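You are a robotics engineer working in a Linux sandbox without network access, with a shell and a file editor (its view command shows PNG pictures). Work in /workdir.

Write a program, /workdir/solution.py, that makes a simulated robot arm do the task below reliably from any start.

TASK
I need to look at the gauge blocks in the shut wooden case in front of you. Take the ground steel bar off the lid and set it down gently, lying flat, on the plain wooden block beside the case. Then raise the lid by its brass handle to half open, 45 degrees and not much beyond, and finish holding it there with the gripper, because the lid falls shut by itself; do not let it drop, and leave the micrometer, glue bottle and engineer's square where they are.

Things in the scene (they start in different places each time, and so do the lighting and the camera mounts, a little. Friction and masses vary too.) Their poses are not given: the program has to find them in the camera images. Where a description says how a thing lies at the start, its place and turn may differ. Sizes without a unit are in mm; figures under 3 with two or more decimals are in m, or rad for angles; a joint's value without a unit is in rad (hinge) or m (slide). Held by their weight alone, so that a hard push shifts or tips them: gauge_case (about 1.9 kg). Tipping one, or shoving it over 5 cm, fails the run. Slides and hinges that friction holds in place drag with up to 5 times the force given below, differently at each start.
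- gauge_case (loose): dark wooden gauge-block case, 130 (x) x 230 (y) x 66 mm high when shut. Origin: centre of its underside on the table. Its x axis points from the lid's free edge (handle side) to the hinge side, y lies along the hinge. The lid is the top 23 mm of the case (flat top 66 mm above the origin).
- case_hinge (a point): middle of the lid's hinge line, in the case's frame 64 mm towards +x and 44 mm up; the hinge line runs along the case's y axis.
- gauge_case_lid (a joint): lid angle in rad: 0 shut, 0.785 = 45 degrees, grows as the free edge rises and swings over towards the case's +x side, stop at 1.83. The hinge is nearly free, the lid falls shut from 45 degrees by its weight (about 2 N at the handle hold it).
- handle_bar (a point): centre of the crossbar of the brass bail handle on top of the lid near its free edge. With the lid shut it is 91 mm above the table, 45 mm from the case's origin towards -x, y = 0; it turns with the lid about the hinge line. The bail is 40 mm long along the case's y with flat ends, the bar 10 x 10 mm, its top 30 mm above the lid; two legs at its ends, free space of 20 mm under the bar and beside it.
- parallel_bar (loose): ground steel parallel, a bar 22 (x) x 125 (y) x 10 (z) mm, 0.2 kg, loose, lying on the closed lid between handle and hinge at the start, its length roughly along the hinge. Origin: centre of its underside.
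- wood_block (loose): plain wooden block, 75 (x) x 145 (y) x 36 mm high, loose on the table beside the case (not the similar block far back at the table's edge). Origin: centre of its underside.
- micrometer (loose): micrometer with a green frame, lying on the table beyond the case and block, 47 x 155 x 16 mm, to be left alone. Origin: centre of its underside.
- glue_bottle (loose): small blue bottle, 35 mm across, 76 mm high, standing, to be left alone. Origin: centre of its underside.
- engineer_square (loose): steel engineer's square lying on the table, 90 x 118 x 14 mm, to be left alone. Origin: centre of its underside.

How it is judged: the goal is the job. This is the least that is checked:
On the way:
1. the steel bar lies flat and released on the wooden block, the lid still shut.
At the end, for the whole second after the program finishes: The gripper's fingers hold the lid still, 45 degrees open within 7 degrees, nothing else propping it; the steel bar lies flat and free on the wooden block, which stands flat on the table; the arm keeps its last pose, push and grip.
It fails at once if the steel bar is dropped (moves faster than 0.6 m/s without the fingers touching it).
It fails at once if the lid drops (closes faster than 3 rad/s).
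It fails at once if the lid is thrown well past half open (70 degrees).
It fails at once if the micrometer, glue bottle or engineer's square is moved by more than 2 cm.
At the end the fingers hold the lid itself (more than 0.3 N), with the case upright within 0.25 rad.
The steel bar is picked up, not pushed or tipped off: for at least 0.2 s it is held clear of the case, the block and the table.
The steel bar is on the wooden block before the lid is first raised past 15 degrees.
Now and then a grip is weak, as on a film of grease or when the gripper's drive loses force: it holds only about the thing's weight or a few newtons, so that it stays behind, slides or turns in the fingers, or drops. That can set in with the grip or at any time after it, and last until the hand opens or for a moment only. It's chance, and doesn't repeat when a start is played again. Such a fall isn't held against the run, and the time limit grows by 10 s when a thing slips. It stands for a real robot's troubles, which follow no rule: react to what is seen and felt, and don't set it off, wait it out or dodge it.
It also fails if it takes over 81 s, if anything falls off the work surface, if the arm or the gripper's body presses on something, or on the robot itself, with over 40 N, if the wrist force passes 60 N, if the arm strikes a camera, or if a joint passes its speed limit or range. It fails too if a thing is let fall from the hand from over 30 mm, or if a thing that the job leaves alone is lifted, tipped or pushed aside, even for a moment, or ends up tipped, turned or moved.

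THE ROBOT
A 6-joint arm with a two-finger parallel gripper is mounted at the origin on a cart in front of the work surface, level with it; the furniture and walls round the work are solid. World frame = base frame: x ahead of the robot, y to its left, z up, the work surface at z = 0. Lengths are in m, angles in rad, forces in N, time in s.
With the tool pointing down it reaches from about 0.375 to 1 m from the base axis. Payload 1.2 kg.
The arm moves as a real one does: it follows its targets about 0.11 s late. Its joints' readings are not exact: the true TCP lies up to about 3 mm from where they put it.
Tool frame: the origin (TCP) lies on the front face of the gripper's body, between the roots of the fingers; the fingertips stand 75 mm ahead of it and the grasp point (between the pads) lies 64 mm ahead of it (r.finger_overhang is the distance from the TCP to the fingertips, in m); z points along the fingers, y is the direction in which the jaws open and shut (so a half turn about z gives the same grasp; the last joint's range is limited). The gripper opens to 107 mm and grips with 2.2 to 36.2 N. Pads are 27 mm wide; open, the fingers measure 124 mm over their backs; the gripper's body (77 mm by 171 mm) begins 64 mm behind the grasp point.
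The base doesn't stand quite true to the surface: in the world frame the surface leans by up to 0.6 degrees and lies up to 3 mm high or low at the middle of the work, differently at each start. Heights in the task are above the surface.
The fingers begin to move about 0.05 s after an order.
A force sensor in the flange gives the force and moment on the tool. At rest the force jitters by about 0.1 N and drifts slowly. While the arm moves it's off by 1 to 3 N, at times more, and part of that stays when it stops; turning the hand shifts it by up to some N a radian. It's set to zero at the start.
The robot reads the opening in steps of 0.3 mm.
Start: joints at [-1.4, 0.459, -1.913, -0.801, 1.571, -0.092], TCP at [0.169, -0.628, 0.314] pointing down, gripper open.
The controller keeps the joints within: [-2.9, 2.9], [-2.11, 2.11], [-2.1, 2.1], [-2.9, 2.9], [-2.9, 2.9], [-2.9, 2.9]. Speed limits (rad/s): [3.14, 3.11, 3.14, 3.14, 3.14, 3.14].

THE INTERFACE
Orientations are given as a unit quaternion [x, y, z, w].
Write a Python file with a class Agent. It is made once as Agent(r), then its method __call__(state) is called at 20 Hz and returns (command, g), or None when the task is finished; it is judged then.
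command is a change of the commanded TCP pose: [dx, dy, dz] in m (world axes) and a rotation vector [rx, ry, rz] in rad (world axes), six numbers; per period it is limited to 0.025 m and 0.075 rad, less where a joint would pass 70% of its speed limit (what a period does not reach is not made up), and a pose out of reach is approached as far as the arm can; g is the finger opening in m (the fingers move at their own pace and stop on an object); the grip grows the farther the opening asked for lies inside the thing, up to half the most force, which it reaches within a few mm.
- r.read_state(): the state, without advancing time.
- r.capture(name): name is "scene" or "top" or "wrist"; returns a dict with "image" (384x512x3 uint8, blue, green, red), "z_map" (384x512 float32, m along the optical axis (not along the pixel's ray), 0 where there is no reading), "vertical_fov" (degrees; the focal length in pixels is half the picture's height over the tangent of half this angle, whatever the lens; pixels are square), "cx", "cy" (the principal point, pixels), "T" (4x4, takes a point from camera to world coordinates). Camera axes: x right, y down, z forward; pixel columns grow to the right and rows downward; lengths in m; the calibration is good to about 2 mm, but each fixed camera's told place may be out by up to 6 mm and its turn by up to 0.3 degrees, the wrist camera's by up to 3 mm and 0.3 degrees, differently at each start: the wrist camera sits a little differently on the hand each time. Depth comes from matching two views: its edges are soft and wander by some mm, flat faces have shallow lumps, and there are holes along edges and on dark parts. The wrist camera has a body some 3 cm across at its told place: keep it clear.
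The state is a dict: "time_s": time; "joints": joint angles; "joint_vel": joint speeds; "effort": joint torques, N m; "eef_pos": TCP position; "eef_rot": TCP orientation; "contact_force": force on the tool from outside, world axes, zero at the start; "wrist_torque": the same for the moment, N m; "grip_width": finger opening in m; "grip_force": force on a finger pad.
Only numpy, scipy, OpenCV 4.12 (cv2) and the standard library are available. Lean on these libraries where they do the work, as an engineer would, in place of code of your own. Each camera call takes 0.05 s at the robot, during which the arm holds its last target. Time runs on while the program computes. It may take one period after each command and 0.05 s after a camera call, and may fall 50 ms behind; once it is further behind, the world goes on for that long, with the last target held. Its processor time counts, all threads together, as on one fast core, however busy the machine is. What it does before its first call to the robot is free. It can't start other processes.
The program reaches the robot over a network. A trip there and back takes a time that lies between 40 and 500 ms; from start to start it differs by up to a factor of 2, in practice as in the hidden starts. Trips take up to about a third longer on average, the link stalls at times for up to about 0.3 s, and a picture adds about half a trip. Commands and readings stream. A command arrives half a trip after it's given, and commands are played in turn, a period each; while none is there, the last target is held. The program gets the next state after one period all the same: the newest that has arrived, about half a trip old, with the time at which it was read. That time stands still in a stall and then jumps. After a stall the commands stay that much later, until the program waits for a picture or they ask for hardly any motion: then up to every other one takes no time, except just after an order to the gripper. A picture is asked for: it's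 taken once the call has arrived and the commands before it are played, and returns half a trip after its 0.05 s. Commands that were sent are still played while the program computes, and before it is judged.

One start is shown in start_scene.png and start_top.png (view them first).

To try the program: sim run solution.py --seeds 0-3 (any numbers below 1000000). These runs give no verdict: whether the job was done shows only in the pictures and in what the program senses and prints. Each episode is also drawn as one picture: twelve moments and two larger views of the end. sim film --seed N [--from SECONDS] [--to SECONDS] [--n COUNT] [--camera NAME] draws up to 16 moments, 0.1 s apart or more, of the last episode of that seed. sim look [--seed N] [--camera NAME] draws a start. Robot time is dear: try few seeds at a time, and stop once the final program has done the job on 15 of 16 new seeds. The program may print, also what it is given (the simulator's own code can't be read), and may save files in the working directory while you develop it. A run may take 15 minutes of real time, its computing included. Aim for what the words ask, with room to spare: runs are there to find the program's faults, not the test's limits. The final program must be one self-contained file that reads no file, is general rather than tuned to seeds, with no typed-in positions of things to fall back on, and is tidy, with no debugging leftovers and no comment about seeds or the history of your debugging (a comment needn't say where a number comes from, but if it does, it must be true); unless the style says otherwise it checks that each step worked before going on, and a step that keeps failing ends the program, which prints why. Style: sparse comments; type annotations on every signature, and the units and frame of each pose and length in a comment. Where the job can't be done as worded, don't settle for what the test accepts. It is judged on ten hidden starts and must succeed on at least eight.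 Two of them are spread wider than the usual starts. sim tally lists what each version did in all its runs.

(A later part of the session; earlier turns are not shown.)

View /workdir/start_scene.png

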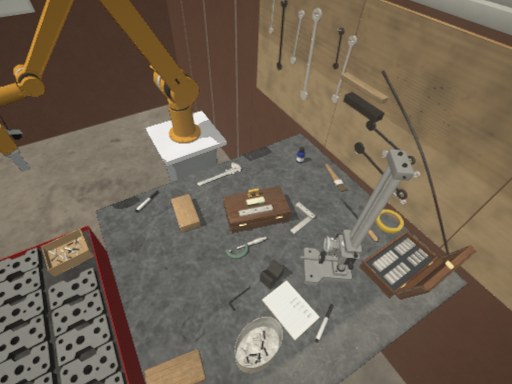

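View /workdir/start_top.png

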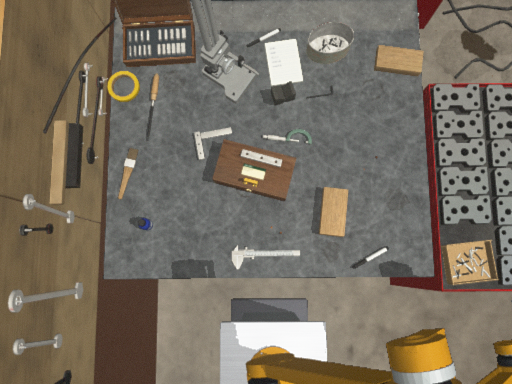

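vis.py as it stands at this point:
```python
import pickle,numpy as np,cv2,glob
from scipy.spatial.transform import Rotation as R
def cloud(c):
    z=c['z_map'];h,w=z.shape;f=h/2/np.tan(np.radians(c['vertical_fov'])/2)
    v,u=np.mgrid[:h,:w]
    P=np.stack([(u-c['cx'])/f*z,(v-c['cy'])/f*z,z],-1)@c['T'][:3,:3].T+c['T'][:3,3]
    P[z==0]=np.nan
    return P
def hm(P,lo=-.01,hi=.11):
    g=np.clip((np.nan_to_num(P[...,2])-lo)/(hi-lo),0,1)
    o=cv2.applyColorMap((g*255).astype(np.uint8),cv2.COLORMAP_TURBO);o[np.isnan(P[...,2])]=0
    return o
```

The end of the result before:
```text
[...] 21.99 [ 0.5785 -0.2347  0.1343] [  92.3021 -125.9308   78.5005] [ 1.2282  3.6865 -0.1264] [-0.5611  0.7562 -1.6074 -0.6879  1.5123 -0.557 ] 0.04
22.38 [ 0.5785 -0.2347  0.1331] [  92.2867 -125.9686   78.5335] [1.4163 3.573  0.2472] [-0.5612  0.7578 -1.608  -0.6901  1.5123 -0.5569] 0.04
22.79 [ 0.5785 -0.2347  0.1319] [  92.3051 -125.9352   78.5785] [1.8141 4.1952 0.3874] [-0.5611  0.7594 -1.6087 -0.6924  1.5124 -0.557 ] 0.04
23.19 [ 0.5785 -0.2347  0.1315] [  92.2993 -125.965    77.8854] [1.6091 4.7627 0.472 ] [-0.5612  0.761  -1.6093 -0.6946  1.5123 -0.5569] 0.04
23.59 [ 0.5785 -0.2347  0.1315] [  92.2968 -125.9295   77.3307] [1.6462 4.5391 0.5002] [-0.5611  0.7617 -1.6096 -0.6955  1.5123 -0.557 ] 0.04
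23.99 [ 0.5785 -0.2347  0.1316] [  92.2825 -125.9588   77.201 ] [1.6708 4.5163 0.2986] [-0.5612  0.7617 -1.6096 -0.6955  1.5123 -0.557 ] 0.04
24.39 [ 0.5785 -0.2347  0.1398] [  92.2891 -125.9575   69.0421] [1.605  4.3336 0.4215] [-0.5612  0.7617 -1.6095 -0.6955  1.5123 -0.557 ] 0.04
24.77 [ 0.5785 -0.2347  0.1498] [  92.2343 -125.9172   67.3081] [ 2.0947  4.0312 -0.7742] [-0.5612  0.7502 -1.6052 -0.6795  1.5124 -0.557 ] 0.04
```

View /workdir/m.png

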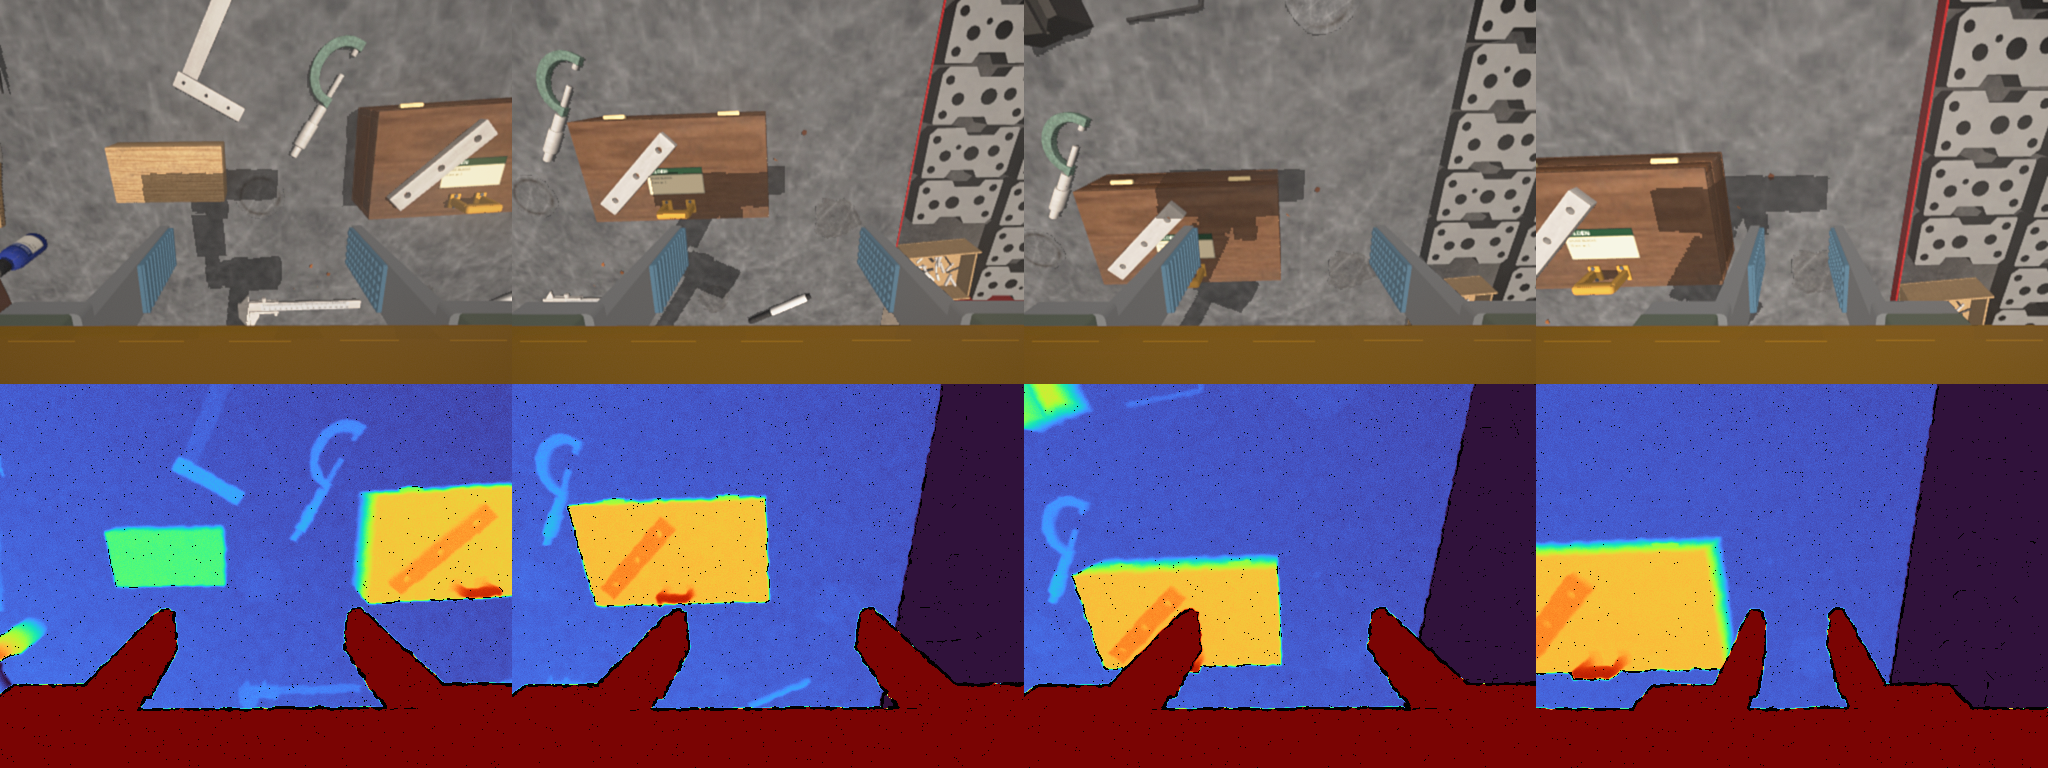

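```bash
cd /workdir; cat > kin.py <<'E'
from vis import *
np.set_printoptions(precision=4,suppress=True,linewidth=200)
S=[l[0] for f in glob.glob('data/p1*') for l in pickle.load(open(f,'rb'))['log']]
q=np.array([s['joints'] for s in S]);p=np.array([s['eef_pos'] for s in S]);Q=R.from_quat([s['eef_rot'] for s in S])
print(q.min(0),q.max(0))
import itertools
E=lambda a,v:R.from_euler(a,v[:,None])
best=[]
for s5,s6,a5 in itertools.product((1,-1),(1,-1),'xz'):
  for a6 in 'xyz':
    R1=E('z',q[:,0]);R2=R1*E('y',q[:,1]);R3=R2*E('y',-q[:,2]);R4=R3*E('y',q[:,3]);R5=R4*E(a5,s5*q[:,4]);R6=R5*E(a6,s6*q[:,5])
    D=R6.inv()*Q;e=(D*D.mean().inv()).magnitude().max();best.append((e,s5,s6,a5,a6,D.mean().as_matrix(),(R1,R2,R3,R4,R5,R6)))
b=min(best,key=lambda b:b[0]);print(b[:6])
R1,R2,R3,R4,R5,R6=[r.as_matrix() for r in b[6]]
cols={'z0':np.tile([0,0,1.],(len(q),1)),'1x':R1[...,0],'1y':R1[...,1],'2x':R2[...,0],'2z':R2[...,2],'3x':R3[...,0],'3z':R3[...,2],'4x':R4[...,0],'4z':R4[...,2],'tz':Q.as_matrix()[...,2]}
for keys in (list(cols),['z0','1y','2z','3z','4z','tz']):
  A=np.stack([cols[k].ravel() for k in keys],1);x=np.linalg.lstsq(A,p.ravel(),rcond=None)[0];print(dict(zip(keys,x.round(4))),abs(A@x-p.ravel()).max())
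E
python3 kin.py
```

View /workdir/pics/film_4_2.png

```text
[-1.4004  0.2414 -2.1008 -1.1257  1.2506 -0.6325] [ 0.2208  0.7617 -1.3128  0.0201  1.636   0.6584]
(np.float64(8.794620319638102e-16), 1, -1, 'z', 'y', array([[ 0., -1.,  0.],
       [ 0.,  0., -1.],
       [ 1.,  0.,  0.]]))
{'z0': np.float64(0.2636), '1x': np.float64(0.0), '1y': np.float64(0.06), '2x': np.float64(0.0), '2z': np.float64(0.5184), '3x': np.float64(0.0), '3z': np.float64(0.3791), '4x': np.float64(0.0), '4z': np.float64(0.1538), 'tz': np.float64(0.1427)} 1.1102230246251565e-15
{'z0': np.float64(0.2636), '1y': np.float64(0.06), '2z': np.float64(0.5184), '3z': np.float64(0.3791), '4z': np.float64(0.1538), 'tz': np.float64(0.1427)} 1.1102230246251565e-15
```

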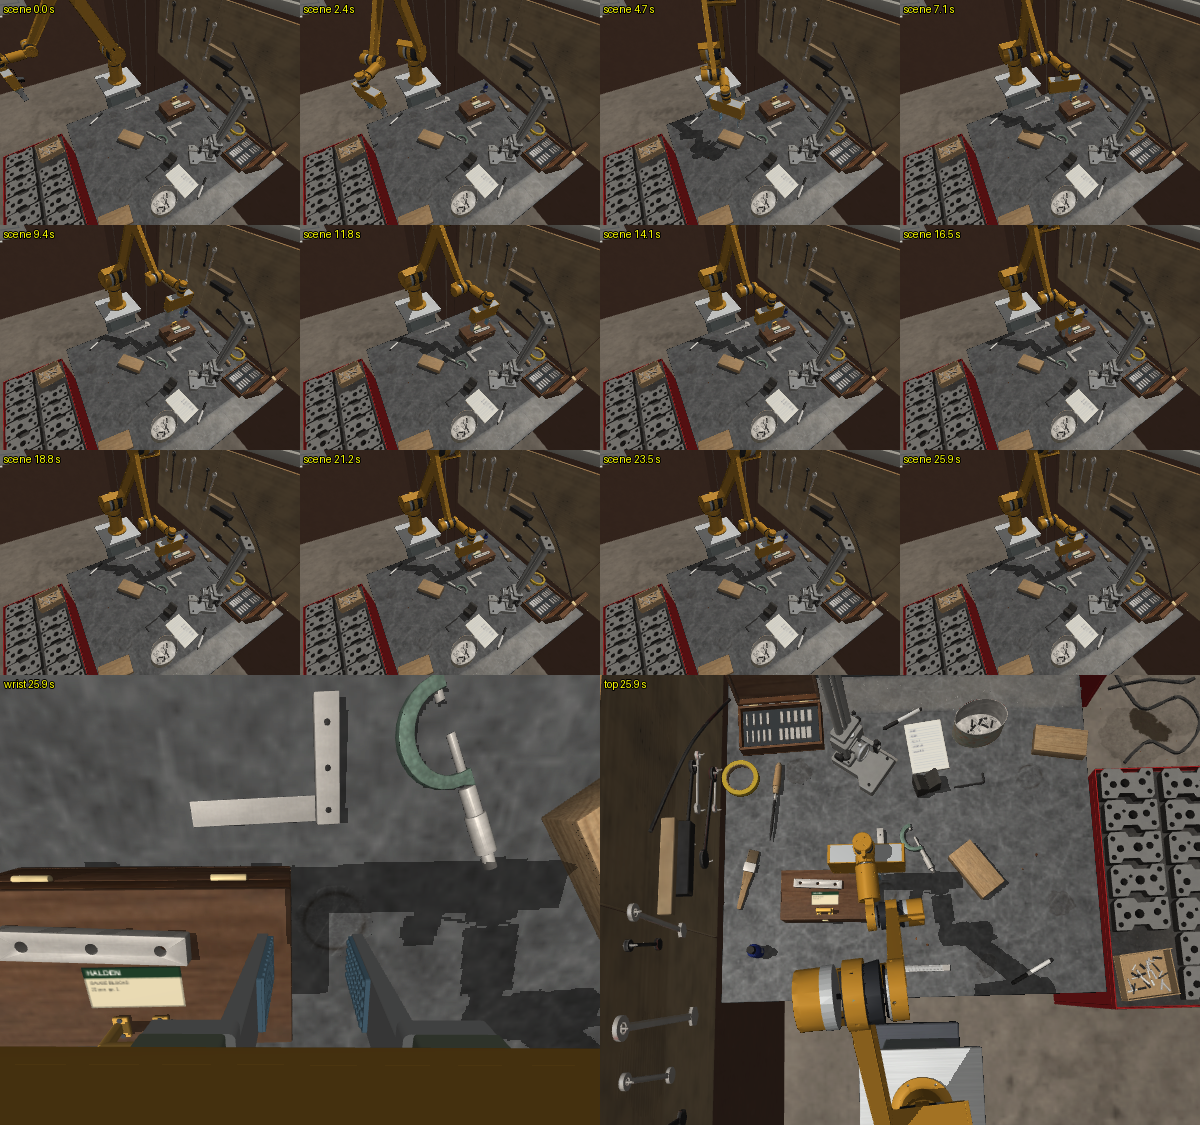

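```bash
cd /workdir; for s in $(seq 7 36); do sim look --seed $s --camera top; done > looks.txt; python3 -c "
import cv2,numpy as np
I=[cv2.imread(l.split()[1])[80:290,100:430].copy() for l in open('looks.txt')]
for k,i in enumerate(I):cv2.putText(i,str(k+7),(5,200),0,.6,(0,255,255),2)
cv2.imwrite('m.png',np.vstack([np.hstack(I[k:k+5]) for k in range(0,30,5)]))"
cat > probe2.py <<'E'
import pickle, numpy as np, cv2
from scipy.spatial.transform import Rotation as R
E
sed -n '/^def cloud/,/^def down/p' probe1.py >> probe2.py; cat >> probe2.py <<'E'
def fk(q):
    R1=R.from_euler('z',q[0]);R2=R1*R.from_euler('y',q[1]);R3=R2*R.from_euler('y',-q[2]);R4=R3*R.from_euler('y',q[3])
    Q=R4*R.from_euler('ZY',[q[4],-q[5]])*R.from_matrix([[0,-1,0],[0,0,-1],[1,0,0]])
    return R1.apply([0,.06,.2636])+R2.apply([0,0,.5184])+R3.apply([0,0,.3791])+R4.apply([0,0,.1538])+Q.apply([0,0,.1427]),Q
class Agent:
    def __init__(s,r):
        s.r=r;s.gen=None;s.log=[];s.d={};s.g=.107
    def __call__(s,st):
        s.st=st
        if s.gen is None:
            s.p=st['eef_pos'].copy();s.R=R.from_quat(st['eef_rot']);s.gen=s.run()
        c=next(s.gen,None)
        s.log.append((st,s.p.copy(),s.R.as_quat(),s.g))
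        if c is None:
            s.d['log']=s.log
            pickle.dump(s.d,open('/workdir/data/p2_%d.pkl'%(abs(s.d['top']['T'][0,3])*1e7%100000),'wb'));return None
        return c,s.g
    def move(s,p,Q,T):
        d=np.r_[p-s.p,(Q*s.R.inv()).as_rotvec()];n=int(T*20);u=np.linspace(0,1,n+1);u=u*u*(3-2*u)
        for k in np.diff(u):
            s.p=s.p+k*d[:3];s.R=R.from_rotvec(k*d[3:])*s.R
            yield k*d
    def wait(s,T):
        for i in range(int(T*20)):yield np.zeros(6)
    def cap(s,nm):
        yield from s.wait(.5)
        s.d[nm]=s.r.capture('wrist');st=s.d[nm+'_st']=s.r.read_state()
        print(nm,st['time_s'],st['joints'].round(3),((st['eef_pos']-s.p)*1e3).round(1),st['contact_force'].round(1))
        s.p=st['eef_pos'].copy();s.R=R.from_quat(st['eef_rot'])
    def run(s):
        s.d['top']=s.r.capture('top');P=cloud(s.d['top'])
        C=rects(P,.05,.12,(.13,.23));B=rects(P,.022,.05,(.075,.145))
        c=C[0];b=min(B,key=lambda b:np.linalg.norm(b[0]-c[0]))
        q0=s.st['joints']
        for u in np.linspace(0,1,100):
            u=u*u*(3-2*u);w=u+np.sin(2*np.pi*u)/2/np.pi
            p,Q=fk(q0+[1.0*u,.1*u,.3*u,np.pi*w+.2*u,-np.pi*u,0])
            d=np.r_[p-s.p,(Q*s.R.inv()).as_rotvec()];s.p,s.R=p,Q
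            yield d
        yield from s.cap('flip')
        if s.st['joints'][4]>0:return
        for nm,y in(('a',np.pi),('b',np.pi/2),('a2',np.pi),('c',-np.pi/2)):
            Q=down(c[1]+y);p=np.r_[c[0],.24]-Q.apply([.06,0,0])
            yield from s.move(p,Q,2);yield from s.cap(nm)
        s.g=.04
        p=np.r_[c[0],.151]+down(c[1]).apply([-.025,.085,0])
        yield from s.move(p+[0,0,.05],Q,1)
        yield from s.move(p,Q,1);yield from s.cap('low')
        f0=s.st['contact_force'][2]
        for i in range(130):
            if s.st['contact_force'][2]-f0>3:break
            s.p=s.p+[0,0,-.00015];yield np.array([0,0,-.00015,0,0,0])
        yield from s.wait(1)
        yield from s.move(p,Q,1)
E
sim run probe2.py --seeds 1
```

View /workdir/m.png

```text
seed 1: ran (27.7 s)
  peaks (forces smoothed over 0.04 s; joint_speed as a share of its limit): {'wrist_N': 7.53, 'joint_speed': 0.37}
  printed:
    flip 6.1667 [-0.401  0.559 -1.613  2.542 -1.571 -0.092] [ 0.  -0.1  0.1] [-5.4  2.1  0.1]
    a 9.1417 [-0.32   1.155 -0.658  2.899 -1.571 -0.319] [-0.9  0.4 -0.3] [-4.9  2.1  0.3]
    b 12.025 [-0.436  1.05  -0.895  2.767 -1.571  1.136] [ 0.  -0.1 -0. ] [-2.2  5.5 -0.3]
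    a2 14.9083 [-0.32   1.155 -0.656  2.899 -1.571 -0.319] [-0.7  0.1 -0.5] [-5.3  1.8 -0.2]
    c 17.7917 [-0.258  0.986 -1.041  2.685 -1.57  -1.827] [-0.1  0.1  0. ] [-0.1  0.2 -0.2]
    low 20.7417 [-0.488  1.114 -1.008  2.59  -1.571 -2.058] [ 0.1  0.1 -0. ] [-0.5  0.1  0. ]
seed 1 drawn, picture: /workdir/pics/film_5_1.png
1 run
```

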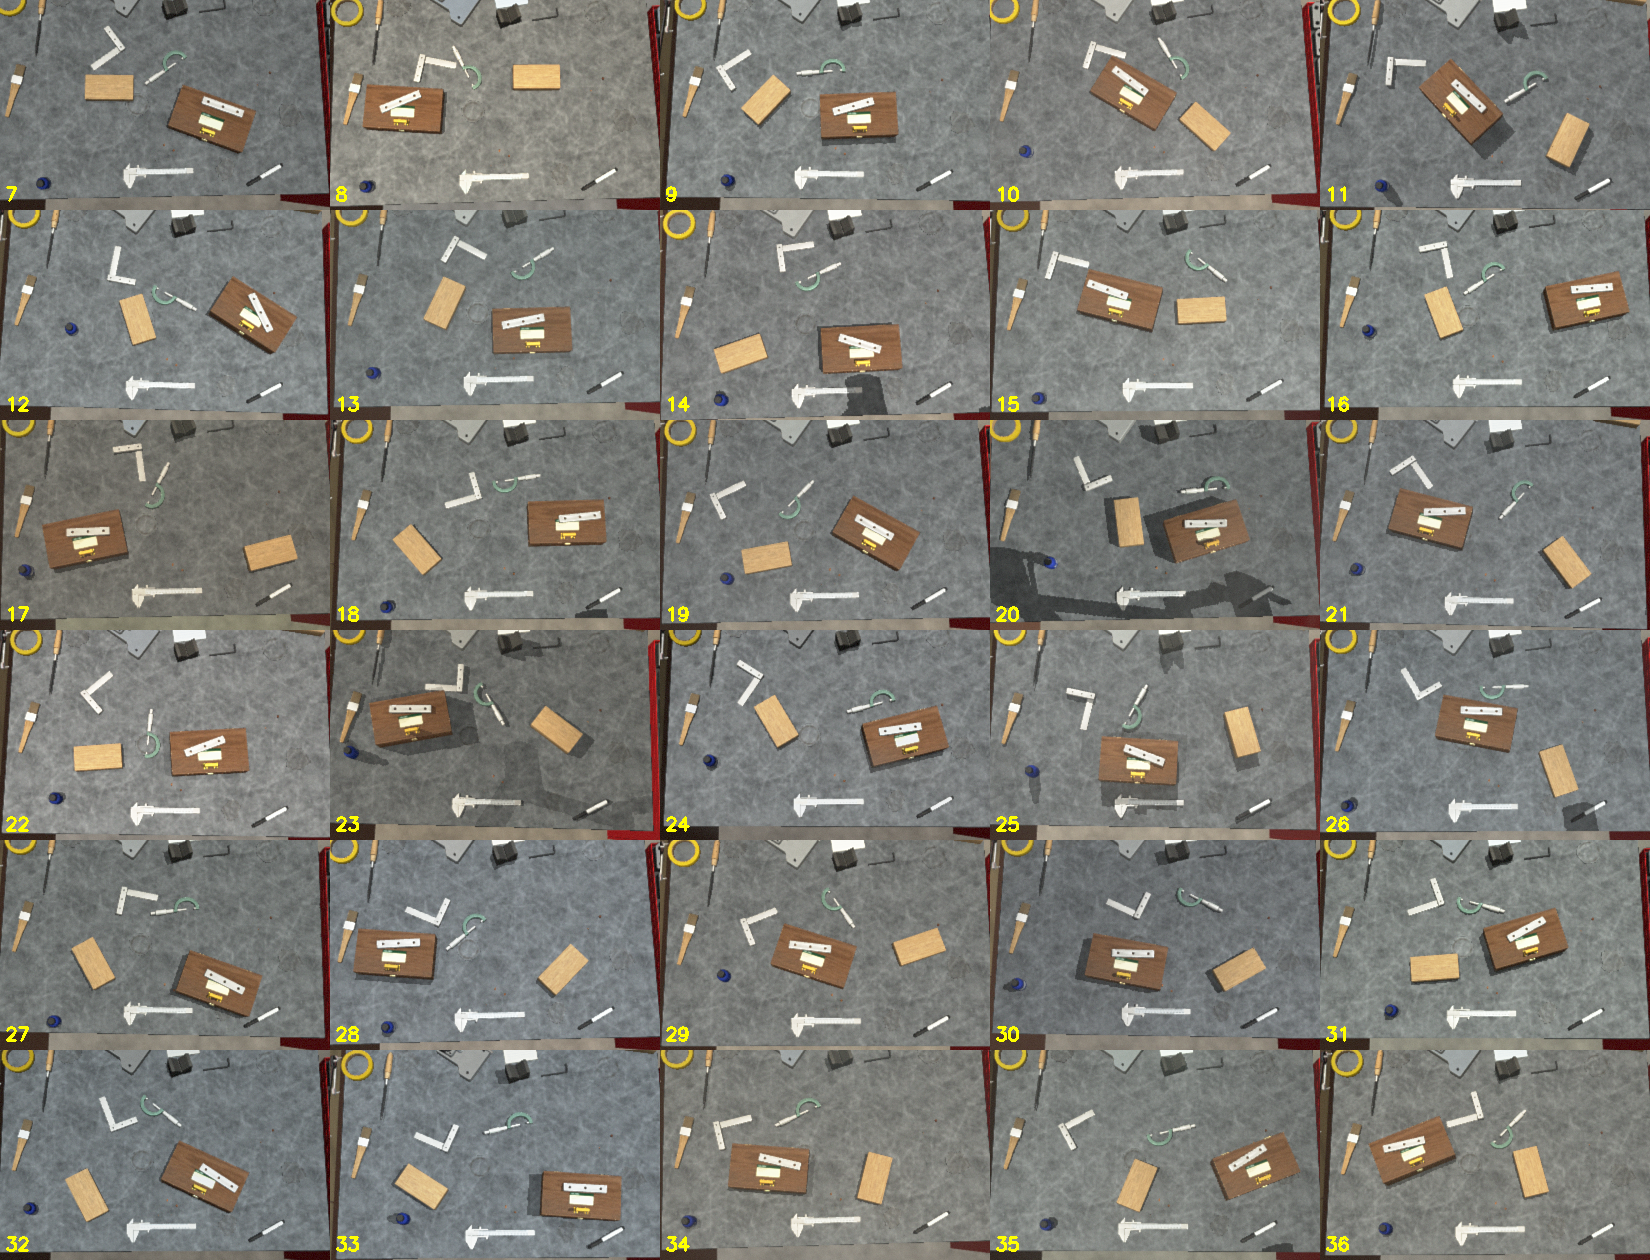

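```bash
cd /workdir; python3 -c "
from vis import *
np.set_printoptions(precision=4,suppress=True,linewidth=200)
d=pickle.load(open('data/p2_77891.pkl','rb'))
N=('a','b','c','low')
o=np.vstack([np.hstack([d[n]['image'] for n in N]),np.hstack([hm(cloud(d[n]),.05,.1) for n in N])])
cv2.imwrite('m.png',o)
for n in N:
  st=d[n+'_st'];Q=R.from_quat(st['eef_rot']).as_matrix();T=d[n]['T'];print(n,Q.T@(T[:3,3]-st['eef_pos']),R.from_matrix(Q.T@T[:3,:3]).as_rotvec())
  P=cloud(d[n]);z=P[...,2];print(np.nanmedian(z[(z>.055)&(z<.075)]))
for st,p,q,g in d['log'][-100:-5:2]:print('%.2f'%st['time_s'],p[2].round(4),st['eef_pos'],st['contact_force'])
cv2.imwrite('m2.png',cv2.resize(np.vstack([d['a']['image'][200:340,100:420],d['low']['image'][200:340,100:420]]),None,fx=4,fy=4,interpolation=cv2.INTER_CUBIC))
st=d['low_st'];Q=R.from_quat(st['eef_rot']).as_matrix();P=((cloud(d['low'])-st['eef_pos'])@Q).reshape(-1,3)
P=P[(abs(P[:,0])<.025)&(abs(P[:,1])<.07)]
for z in np.arange(0,.08,.005):
  p=P[(P[:,2]>z)&(P[:,2]<z+.005)]
  if len(p)>10:print(round(z,3),np.median(p[:,0]).round(4),np.percentile(p[p[:,1]>0,1],[3,97]),np.percentile(p[p[:,1]<0,1],[3,97]))
"
```

View /workdir/m.png

View /workdir/m2.png

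View /workdir/pics/film_5_1.png

```text
a [ 0.0737 -0.0058 -0.0825] [-0.2121 -0.2136  1.5616]
0.06761000387374805
b [ 0.0737 -0.0057 -0.0826] [-0.2121 -0.2136  1.5615]
0.06717494734784873
c [ 0.0737 -0.0058 -0.0825] [-0.2123 -0.2135  1.5616]
0.06780914767465746
low [ 0.0737 -0.0058 -0.0826] [-0.2121 -0.2136  1.5616]
0.06746444899411692
21.24 0.1493 [ 0.5886 -0.2447  0.1509] [-0.0555 -0.2997  0.0902]
21.34 0.149 [ 0.5885 -0.2447  0.1505] [-0.6564  0.0358 -0.1698]
21.43 0.1487 [ 0.5885 -0.2447  0.1501] [-0.7033 -0.0717  0.4326]
21.47 0.1484 [ 0.5885 -0.2447  0.15  ] [-0.7162 -0.0993  0.2223]
21.63 0.1481 [ 0.5885 -0.2448  0.1494] [-0.1659 -0.155   0.6808]
21.73 0.1478 [ 0.5885 -0.2448  0.1492] [-0.8219 -0.3409  0.6418]
21.82 0.1475 [ 0.5885 -0.2447  0.1489] [-0.259   0.3014  0.7357]
21.92 0.1472 [ 0.5885 -0.2447  0.1486] [-0.7783  0.1176  0.6923]
22.03 0.1469 [ 0.5885 -0.2447  0.1481] [-0.6592  0.1344 -0.1752]
22.12 0.1466 [ 0.5885 -0.2447  0.1478] [-0.6775 -0.1022  0.0533]
22.23 0.1463 [ 0.5885 -0.2448  0.1475] [-0.2236 -0.3412  0.3895]
22.31 0.146 [ 0.5885 -0.2448  0.1473] [-0.4085 -0.2495  0.1193]
22.43 0.1457 [ 0.5885 -0.2448  0.1469] [-0.5685 -0.2021  0.4158]
22.53 0.1454 [ 0.5885 -0.2447  0.1467] [-0.6787  0.1461  0.6515]
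22.62 0.1451 [ 0.5885 -0.2448  0.1464] [-1.0881 -0.0346  0.7655]
22.74 0.1448 [ 0.5885 -0.2448  0.1461] [-0.4936 -0.062   0.4817]
22.84 0.1445 [ 0.5885 -0.2448  0.1458] [-0.2542  0.3359  0.9174]
22.92 0.1442 [ 0.5885 -0.2448  0.1455] [-0.1666  0.4342  0.755 ]
23.01 0.1439 [ 0.5885 -0.2448  0.1453] [-0.3543  0.548   1.0033]
23.14 0.1436 [ 0.5885 -0.2447  0.1449] [-0.5463  0.7529  1.0918]
23.23 0.1433 [ 0.5885 -0.2447  0.1447] [-0.1611  0.4979  0.9456]
23.32 0.143 [ 0.5885 -0.2448  0.1443] [-0.716   0.3379  0.658 ]
23.41 0.1427 [ 0.5885 -0.2448  0.144 ] [-0.357   0.1668  0.7642]
23.48 0.1424 [ 0.5884 -0.2447  0.1437] [-0.248   0.4138  0.5995]
23.64 0.1421 [ 0.5885 -0.2447  0.1433] [-0.4254  0.4351  0.673 ]
23.73 0.1418 [ 0.5885 -0.2448  0.143 ] [-0.3787  0.4225  0.2967]
23.84 0.1415 [ 0.5885 -0.2447  0.1427] [ 0.0488 -0.1222  0.4984]
23.94 0.1412 [ 0.5885 -0.2447  0.1424] [0.4712 0.3146 0.1014]
24.02 0.1409 [ 0.5884 -0.2447  0.1422] [-0.0815  0.5163  0.0761]
24.13 0.1406 [ 0.5885 -0.2447  0.1421] [ 0.3973 -0.2278  2.3757]
24.24 0.1406 [ 0.5885 -0.2448  0.1421] [ 0.314  -0.3246  3.9547]
24.34 0.1406 [ 0.5885 -0.2448  0.142 ] [ 0.788  -0.2179  6.0472]
24.41 0.1406 [ 0.5885 -0.2447  0.142 ] [ 0.9507 -0.2191  6.6844]
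24.52 0.1406 [ 0.5884 -0.2448  0.142 ] [ 1.1657 -0.1261  7.2792]
24.61 0.1406 [ 0.5885 -0.2447  0.142 ] [ 1.2134 -0.2718  7.7678]
24.72 0.1406 [ 0.5884 -0.2447  0.142 ] [1.0074 0.1499 7.5229]
24.84 0.1406 [ 0.5885 -0.2447  0.142 ] [ 0.8351 -0.2317  7.8759]
24.93 0.1406 [ 0.5884 -0.2447  0.142 ] [0.8138 0.0415 7.4992]
25.03 0.1406 [ 0.5884 -0.2448  0.142 ] [ 1.0306 -0.1079  7.4937]
25.13 0.1406 [ 0.5885 -0.2448  0.142 ] [0.6316 0.0841 7.5597]
25.22 0.1409 [ 0.5885 -0.2447  0.142 ] [0.9957 0.0432 7.3465]
25.33 0.1417 [ 0.5885 -0.2447  0.142 ] [ 1.1932 -0.1736  7.5994]
25.42 0.1429 [ 0.5885 -0.2448  0.142 ] [ 0.6163 -0.0781  7.4519]
25.52 0.1443 [ 0.5885 -0.2448  0.142 ] [ 0.801  -0.0923  7.5405]
25.63 0.1458 [ 0.5885 -0.2447  0.142 ] [ 0.9396 -0.1342  7.807 ]
25.74 0.1474 [ 0.5885 -0.2448  0.142 ] [ 1.1014 -0.4285  6.913 ]
25.84 0.1488 [ 0.5885 -0.2448  0.1421] [0.1973 0.2601 1.6848]
25.88 0.1499 [ 0.5884 -0.2447  0.1422] [-0.4729  0.3061 -0.187 ]
0.0 0.0116 [0.019  0.0502] [-0.0516 -0.0254]
0.005 0.0114 [0.0193 0.043 ] [-0.0343 -0.0254]
0.01 0.01 [0.0193 0.0297] [-0.0361 -0.0254]
0.015 0.0094 [0.0193 0.0314] [-0.0359 -0.0256]
0.02 0.0078 [0.0191 0.0294] [-0.034  -0.0257]
0.025 0.0023 [0.017  0.0244] [-0.0322 -0.0228]
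0.03 0.0099 [0.0168 0.0316] [-0.032  -0.0224]
0.035 0.0104 [0.0168 0.0323] [-0.0346 -0.0225]
0.04 0.0103 [0.0165 0.0285] [-0.0387 -0.0225]
0.045 0.0099 [0.0164 0.0268] [-0.0469 -0.0226]
0.05 0.01 [0.0164 0.0312] [-0.0425 -0.0227]
0.055 0.0103 [0.0165 0.0293] [-0.0387 -0.0227]
0.06 0.0101 [0.0165 0.027 ] [-0.0414 -0.0226]
0.065 0.0095 [0.0167 0.0319] [-0.0418 -0.0226]
0.07 0.0051 [0.0169 0.0371] [-0.0476 -0.0227]
0.075 -0.0 [0.0171 0.0274] [-0.0478 -0.0228]
```

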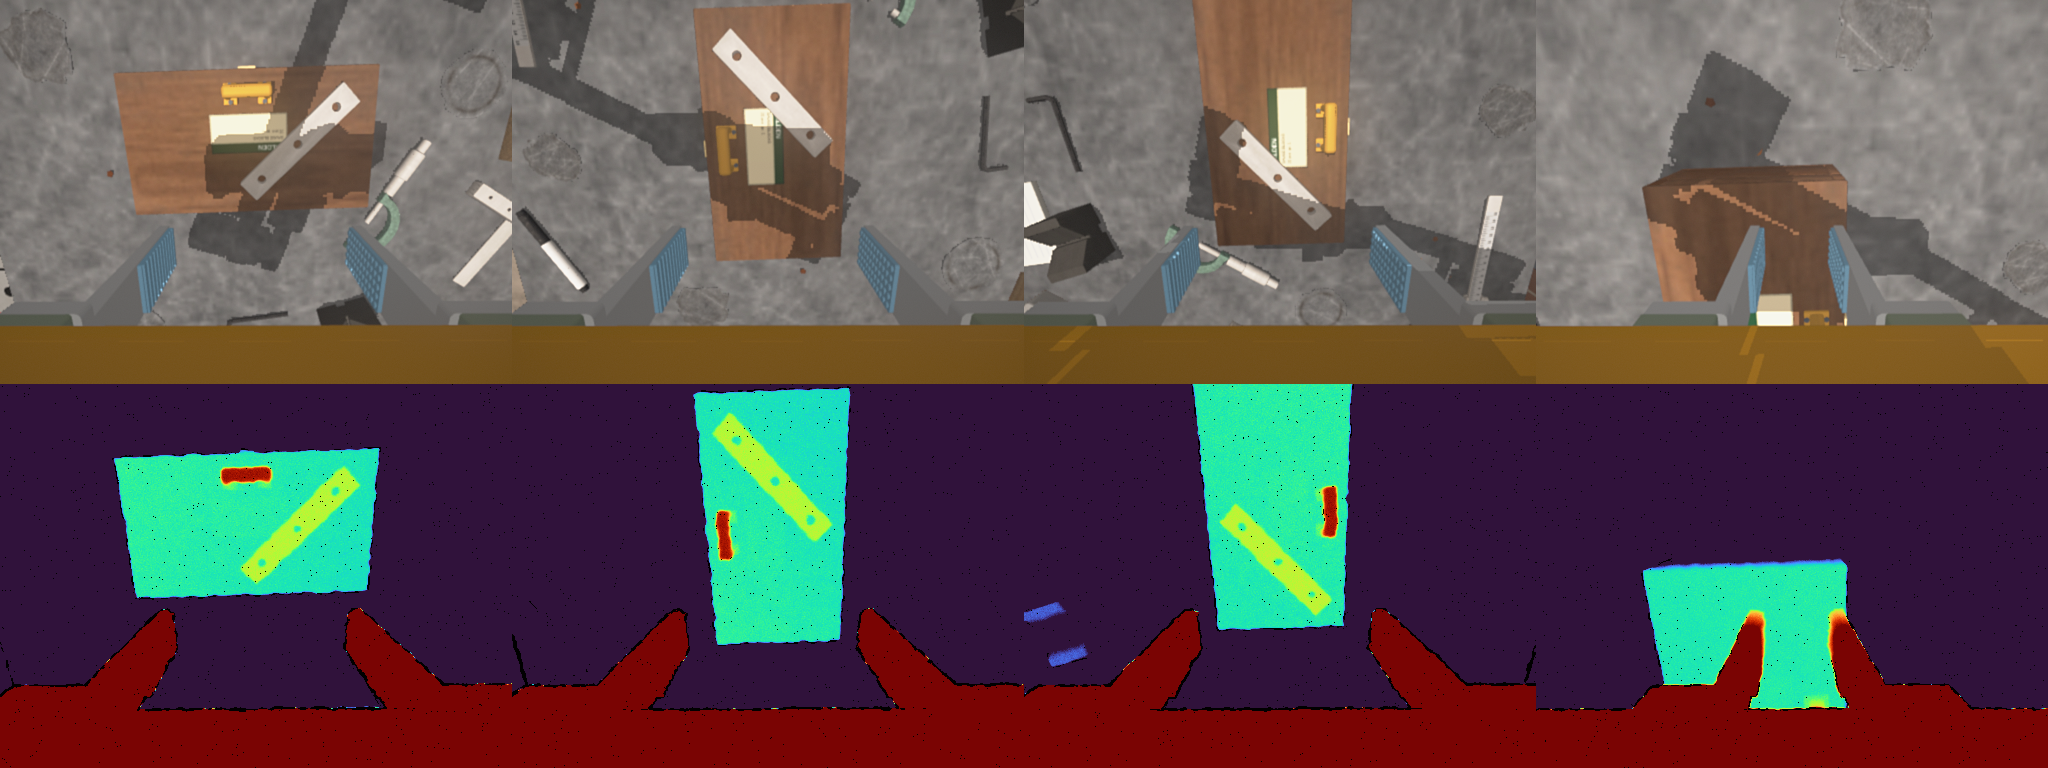

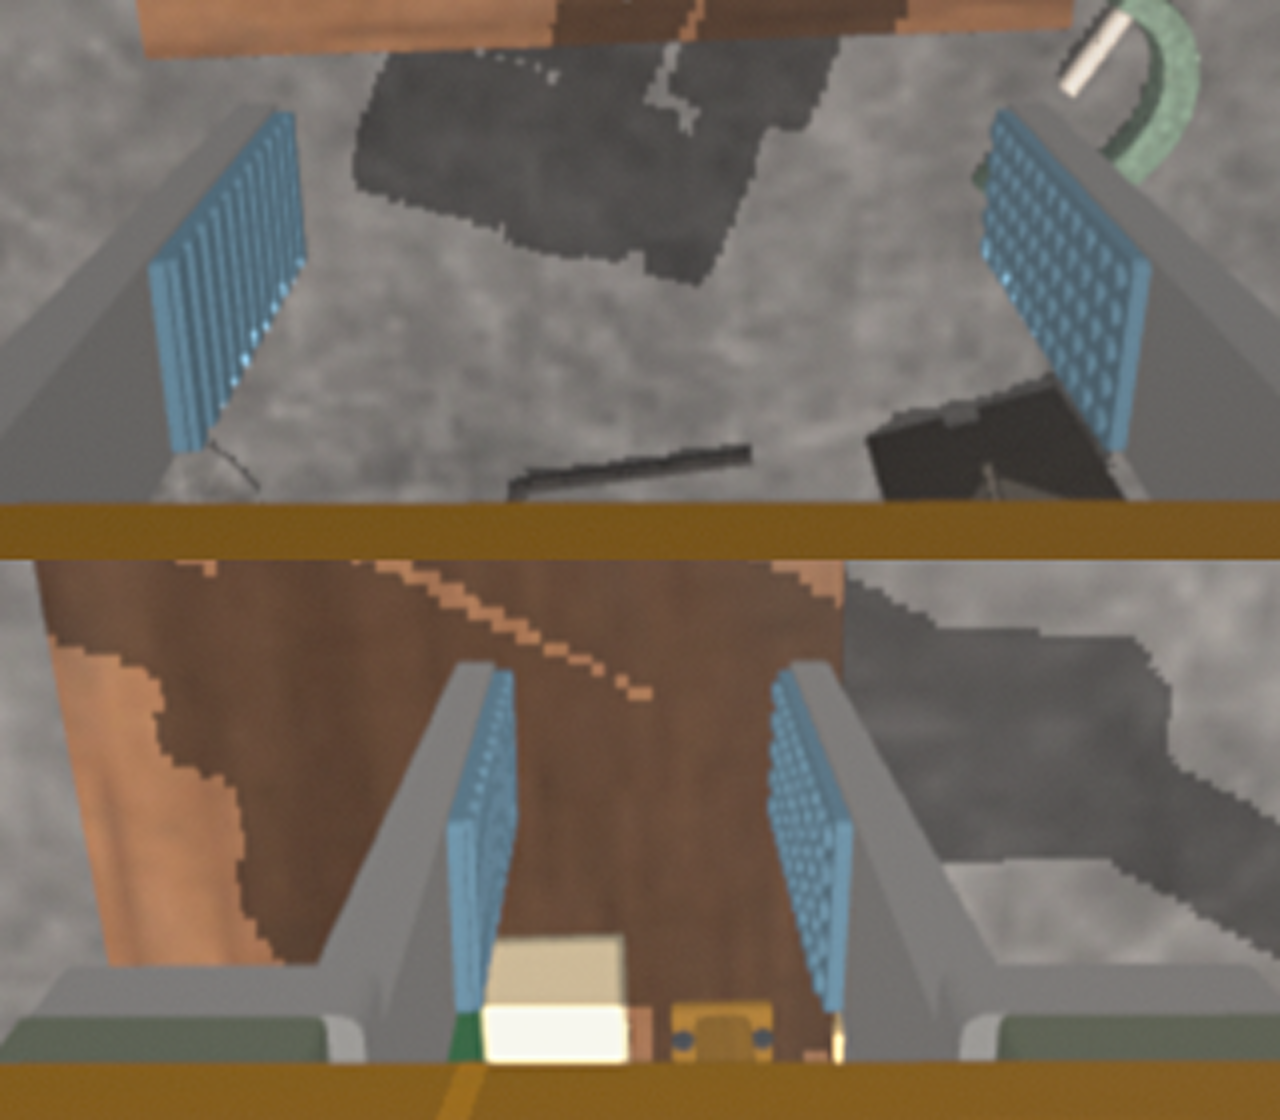

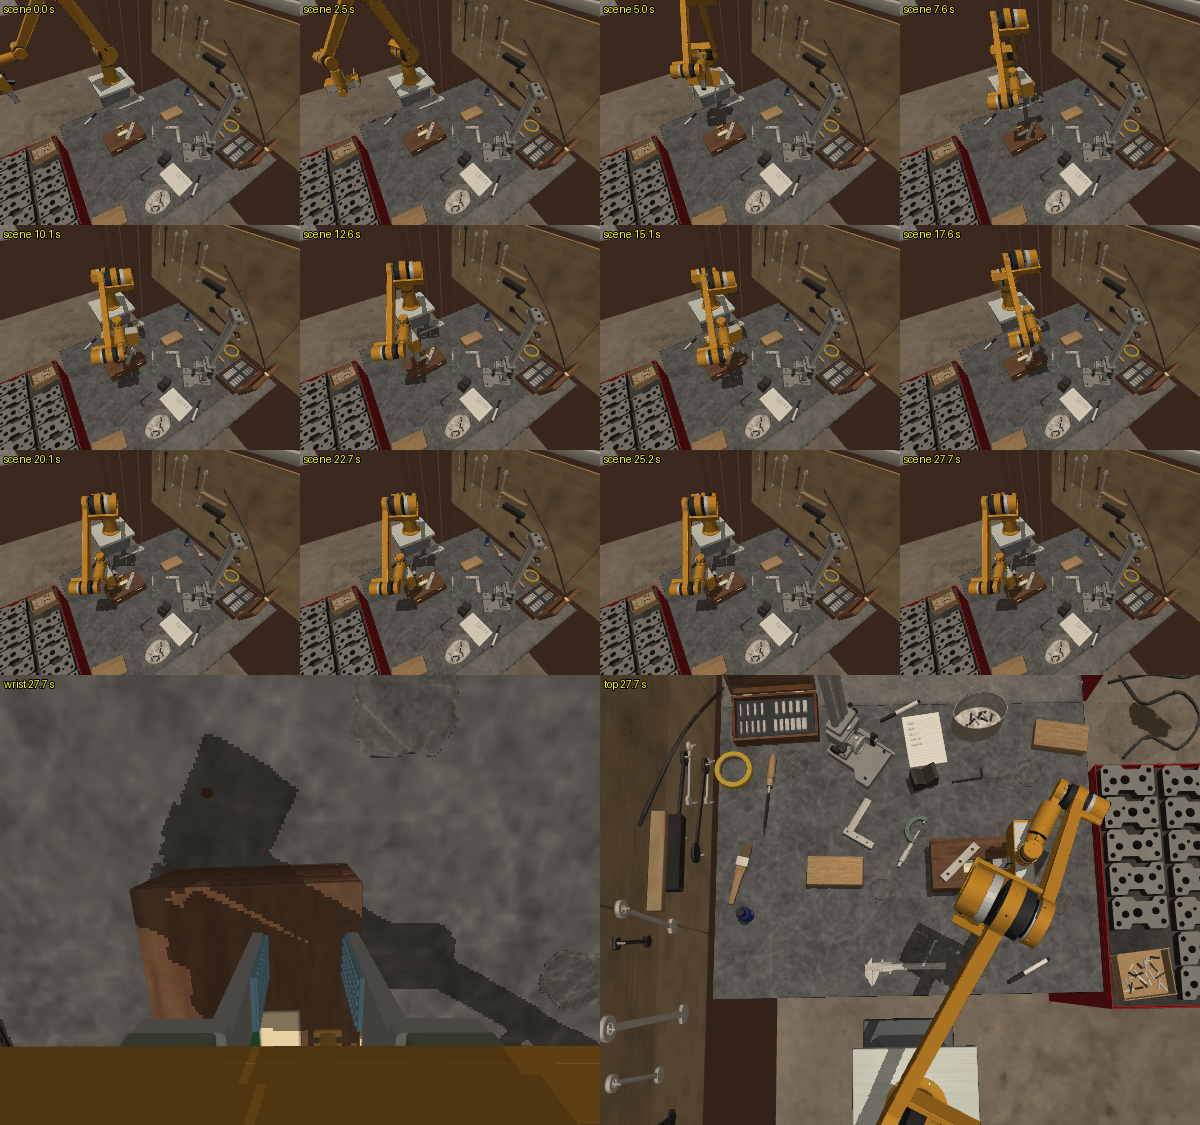

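```bash
cd /workdir; python3 -c "
from vis import *
np.set_printoptions(precision=4,suppress=True,linewidth=200)
d=pickle.load(open('data/p0_77891.pkl','rb'))
for n in('top','scene'):
  P=cloud(d[n]).reshape(-1,3);P=P[(P[:,0]>.6)&(abs(P[:,1])<.3)&(P[:,0]<1.2)]
  for z in np.arange(.08,.6,.04):
    p=P[(P[:,2]>z)&(P[:,2]<z+.04)]
    if len(p)>3:r=np.hypot(p[:,0],p[:,1]);print(n,round(z,2),len(p),r.min().round(3),p[r.argmin()])
P=cloud(d['scene']).reshape(-1,3);p=P[(P[:,0]>.3)&(P[:,0]<.9)&(P[:,2]>.1)&(P[:,1]>.3)];print(p[p[:,1].argsort()[[0,20,200,2000]]])
d=pickle.load(open('data/p2_77891.pkl','rb'))
for n in('a','b','c'):
  P=cloud(d[n]);z=P[...,2];m=cv2.morphologyEx(cv2.morphologyEx(((z>.0725)&(z<.083)).astype(np.uint8),cv2.MORPH_CLOSE,np.ones((3,3))),cv2.MORPH_OPEN,np.ones((5,5)))>0
  p=P[m&np.isfinite(z)];print(n,cv2.minAreaRect((p[:,:2]*1000).astype(np.float32)))
for f in glob.glob('data/p[12]*'):
 d=pickle.load(open(f,'rb'))
 for n in d:
  if n+'_st' in d:
    st=d[n+'_st'];Q=R.from_quat(st['eef_rot']).as_matrix();P=((cloud(d[n])-st['eef_pos'])@Q).reshape(-1,3);w=st['grip_width']/2
    p=P[(abs(P[:,0])<.025)&(P[:,2]>.035)&(P[:,2]<.065)&(abs(abs(P[:,1])-w)<.02)]
    i=p[abs(p[:,0])<.006];a,b=np.median(i[i[:,1]>0,1]),np.median(i[i[:,1]<0,1]);y=(a+b)/2
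    fr=p[abs(abs(p[:,1]-y)-w-.005)<.002]
    print(f,n,'y',round(y,4),'w',round(a-b-2*w,4),'x',np.median(fr[:,0]).round(4),len(fr))
"
```

```text
top 0.08 171 0.611 [ 0.6041 -0.0934  0.0805]
top 0.12 431 0.899 [0.8876 0.1426 0.1376]
top 0.16 296 0.906 [0.8955 0.1408 0.1611]
top 0.2 164 0.936 [0.9183 0.1829 0.2158]
top 0.24 145 0.941 [0.9231 0.1841 0.2532]
top 0.28 110 0.944 [0.9251 0.1904 0.2885]
top 0.32 101 0.945 [0.9255 0.1909 0.3446]
top 0.36 44 0.943 [0.9241 0.1893 0.3944]
top 0.4 4 0.945 [0.9252 0.1907 0.4016]
scene 0.08 265 0.892 [0.8785 0.152  0.1109]
scene 0.12 615 0.897 [0.8848 0.1455 0.1297]
scene 0.16 320 0.921 [0.9116 0.129  0.1605]
scene 0.2 134 0.934 [0.902  0.2436 0.204 ]
scene 0.24 124 0.925 [0.8754 0.2981 0.2734]
scene 0.28 143 0.954 [0.9365 0.1834 0.3098]
scene 0.32 164 0.924 [0.8792 0.2853 0.3359]
scene 0.36 188 0.931 [0.8939 0.2588 0.3644]
scene 0.4 244 0.916 [0.8736 0.2745 0.4182]
scene 0.44 218 0.924 [0.893  0.2392 0.4433]
scene 0.48 500 0.941 [0.9186 0.205  0.4839]
[[0.8618 0.3177 0.1124]
 [0.895  0.393  0.2611]
 [0.6717 0.4838 0.3403]
 [0.4396 0.5154 0.5024]]
a ((619.5873413085938, -128.208984375), (24.179218292236328, 127.03298950195312), 45.172119140625)
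b ((613.680419921875, -126.16511535644531), (23.000986099243164, 126.3596420288086), 44.59511947631836)
c ((621.3948974609375, -121.67910766601562), (23.809045791625977, 126.75369262695312), 44.89366149902344)
data/p1_24493.pkl block y -0.0008 w 0.0002 x 0.0129 403
data/p1_24493.pkl case y -0.001 w 0.0003 x 0.0129 408
data/p1_93138.pkl block y -0.0004 w -0.0007 x 0.0109 376
data/p1_93138.pkl case y -0.0004 w -0.0005 x 0.0108 391
data/p1_77891.pkl block y -0.0028 w -0.0001 x 0.012 382
data/p1_77891.pkl case y -0.0029 w 0.0 x 0.012 375
data/p2_77891.pkl flip y -0.0028 w 0.0001 x 0.0119 385
data/p2_77891.pkl a y -0.0029 w 0.0 x 0.012 397
data/p2_77891.pkl b y -0.0028 w 0.0001 x 0.0119 373
data/p2_77891.pkl a2 y -0.003 w 0.0001 x 0.012 381
data/p2_77891.pkl c y -0.0029 w 0.0002 x 0.012 376
data/p2_77891.pkl low y -0.003 w -0.0002 x 0.012 380
```

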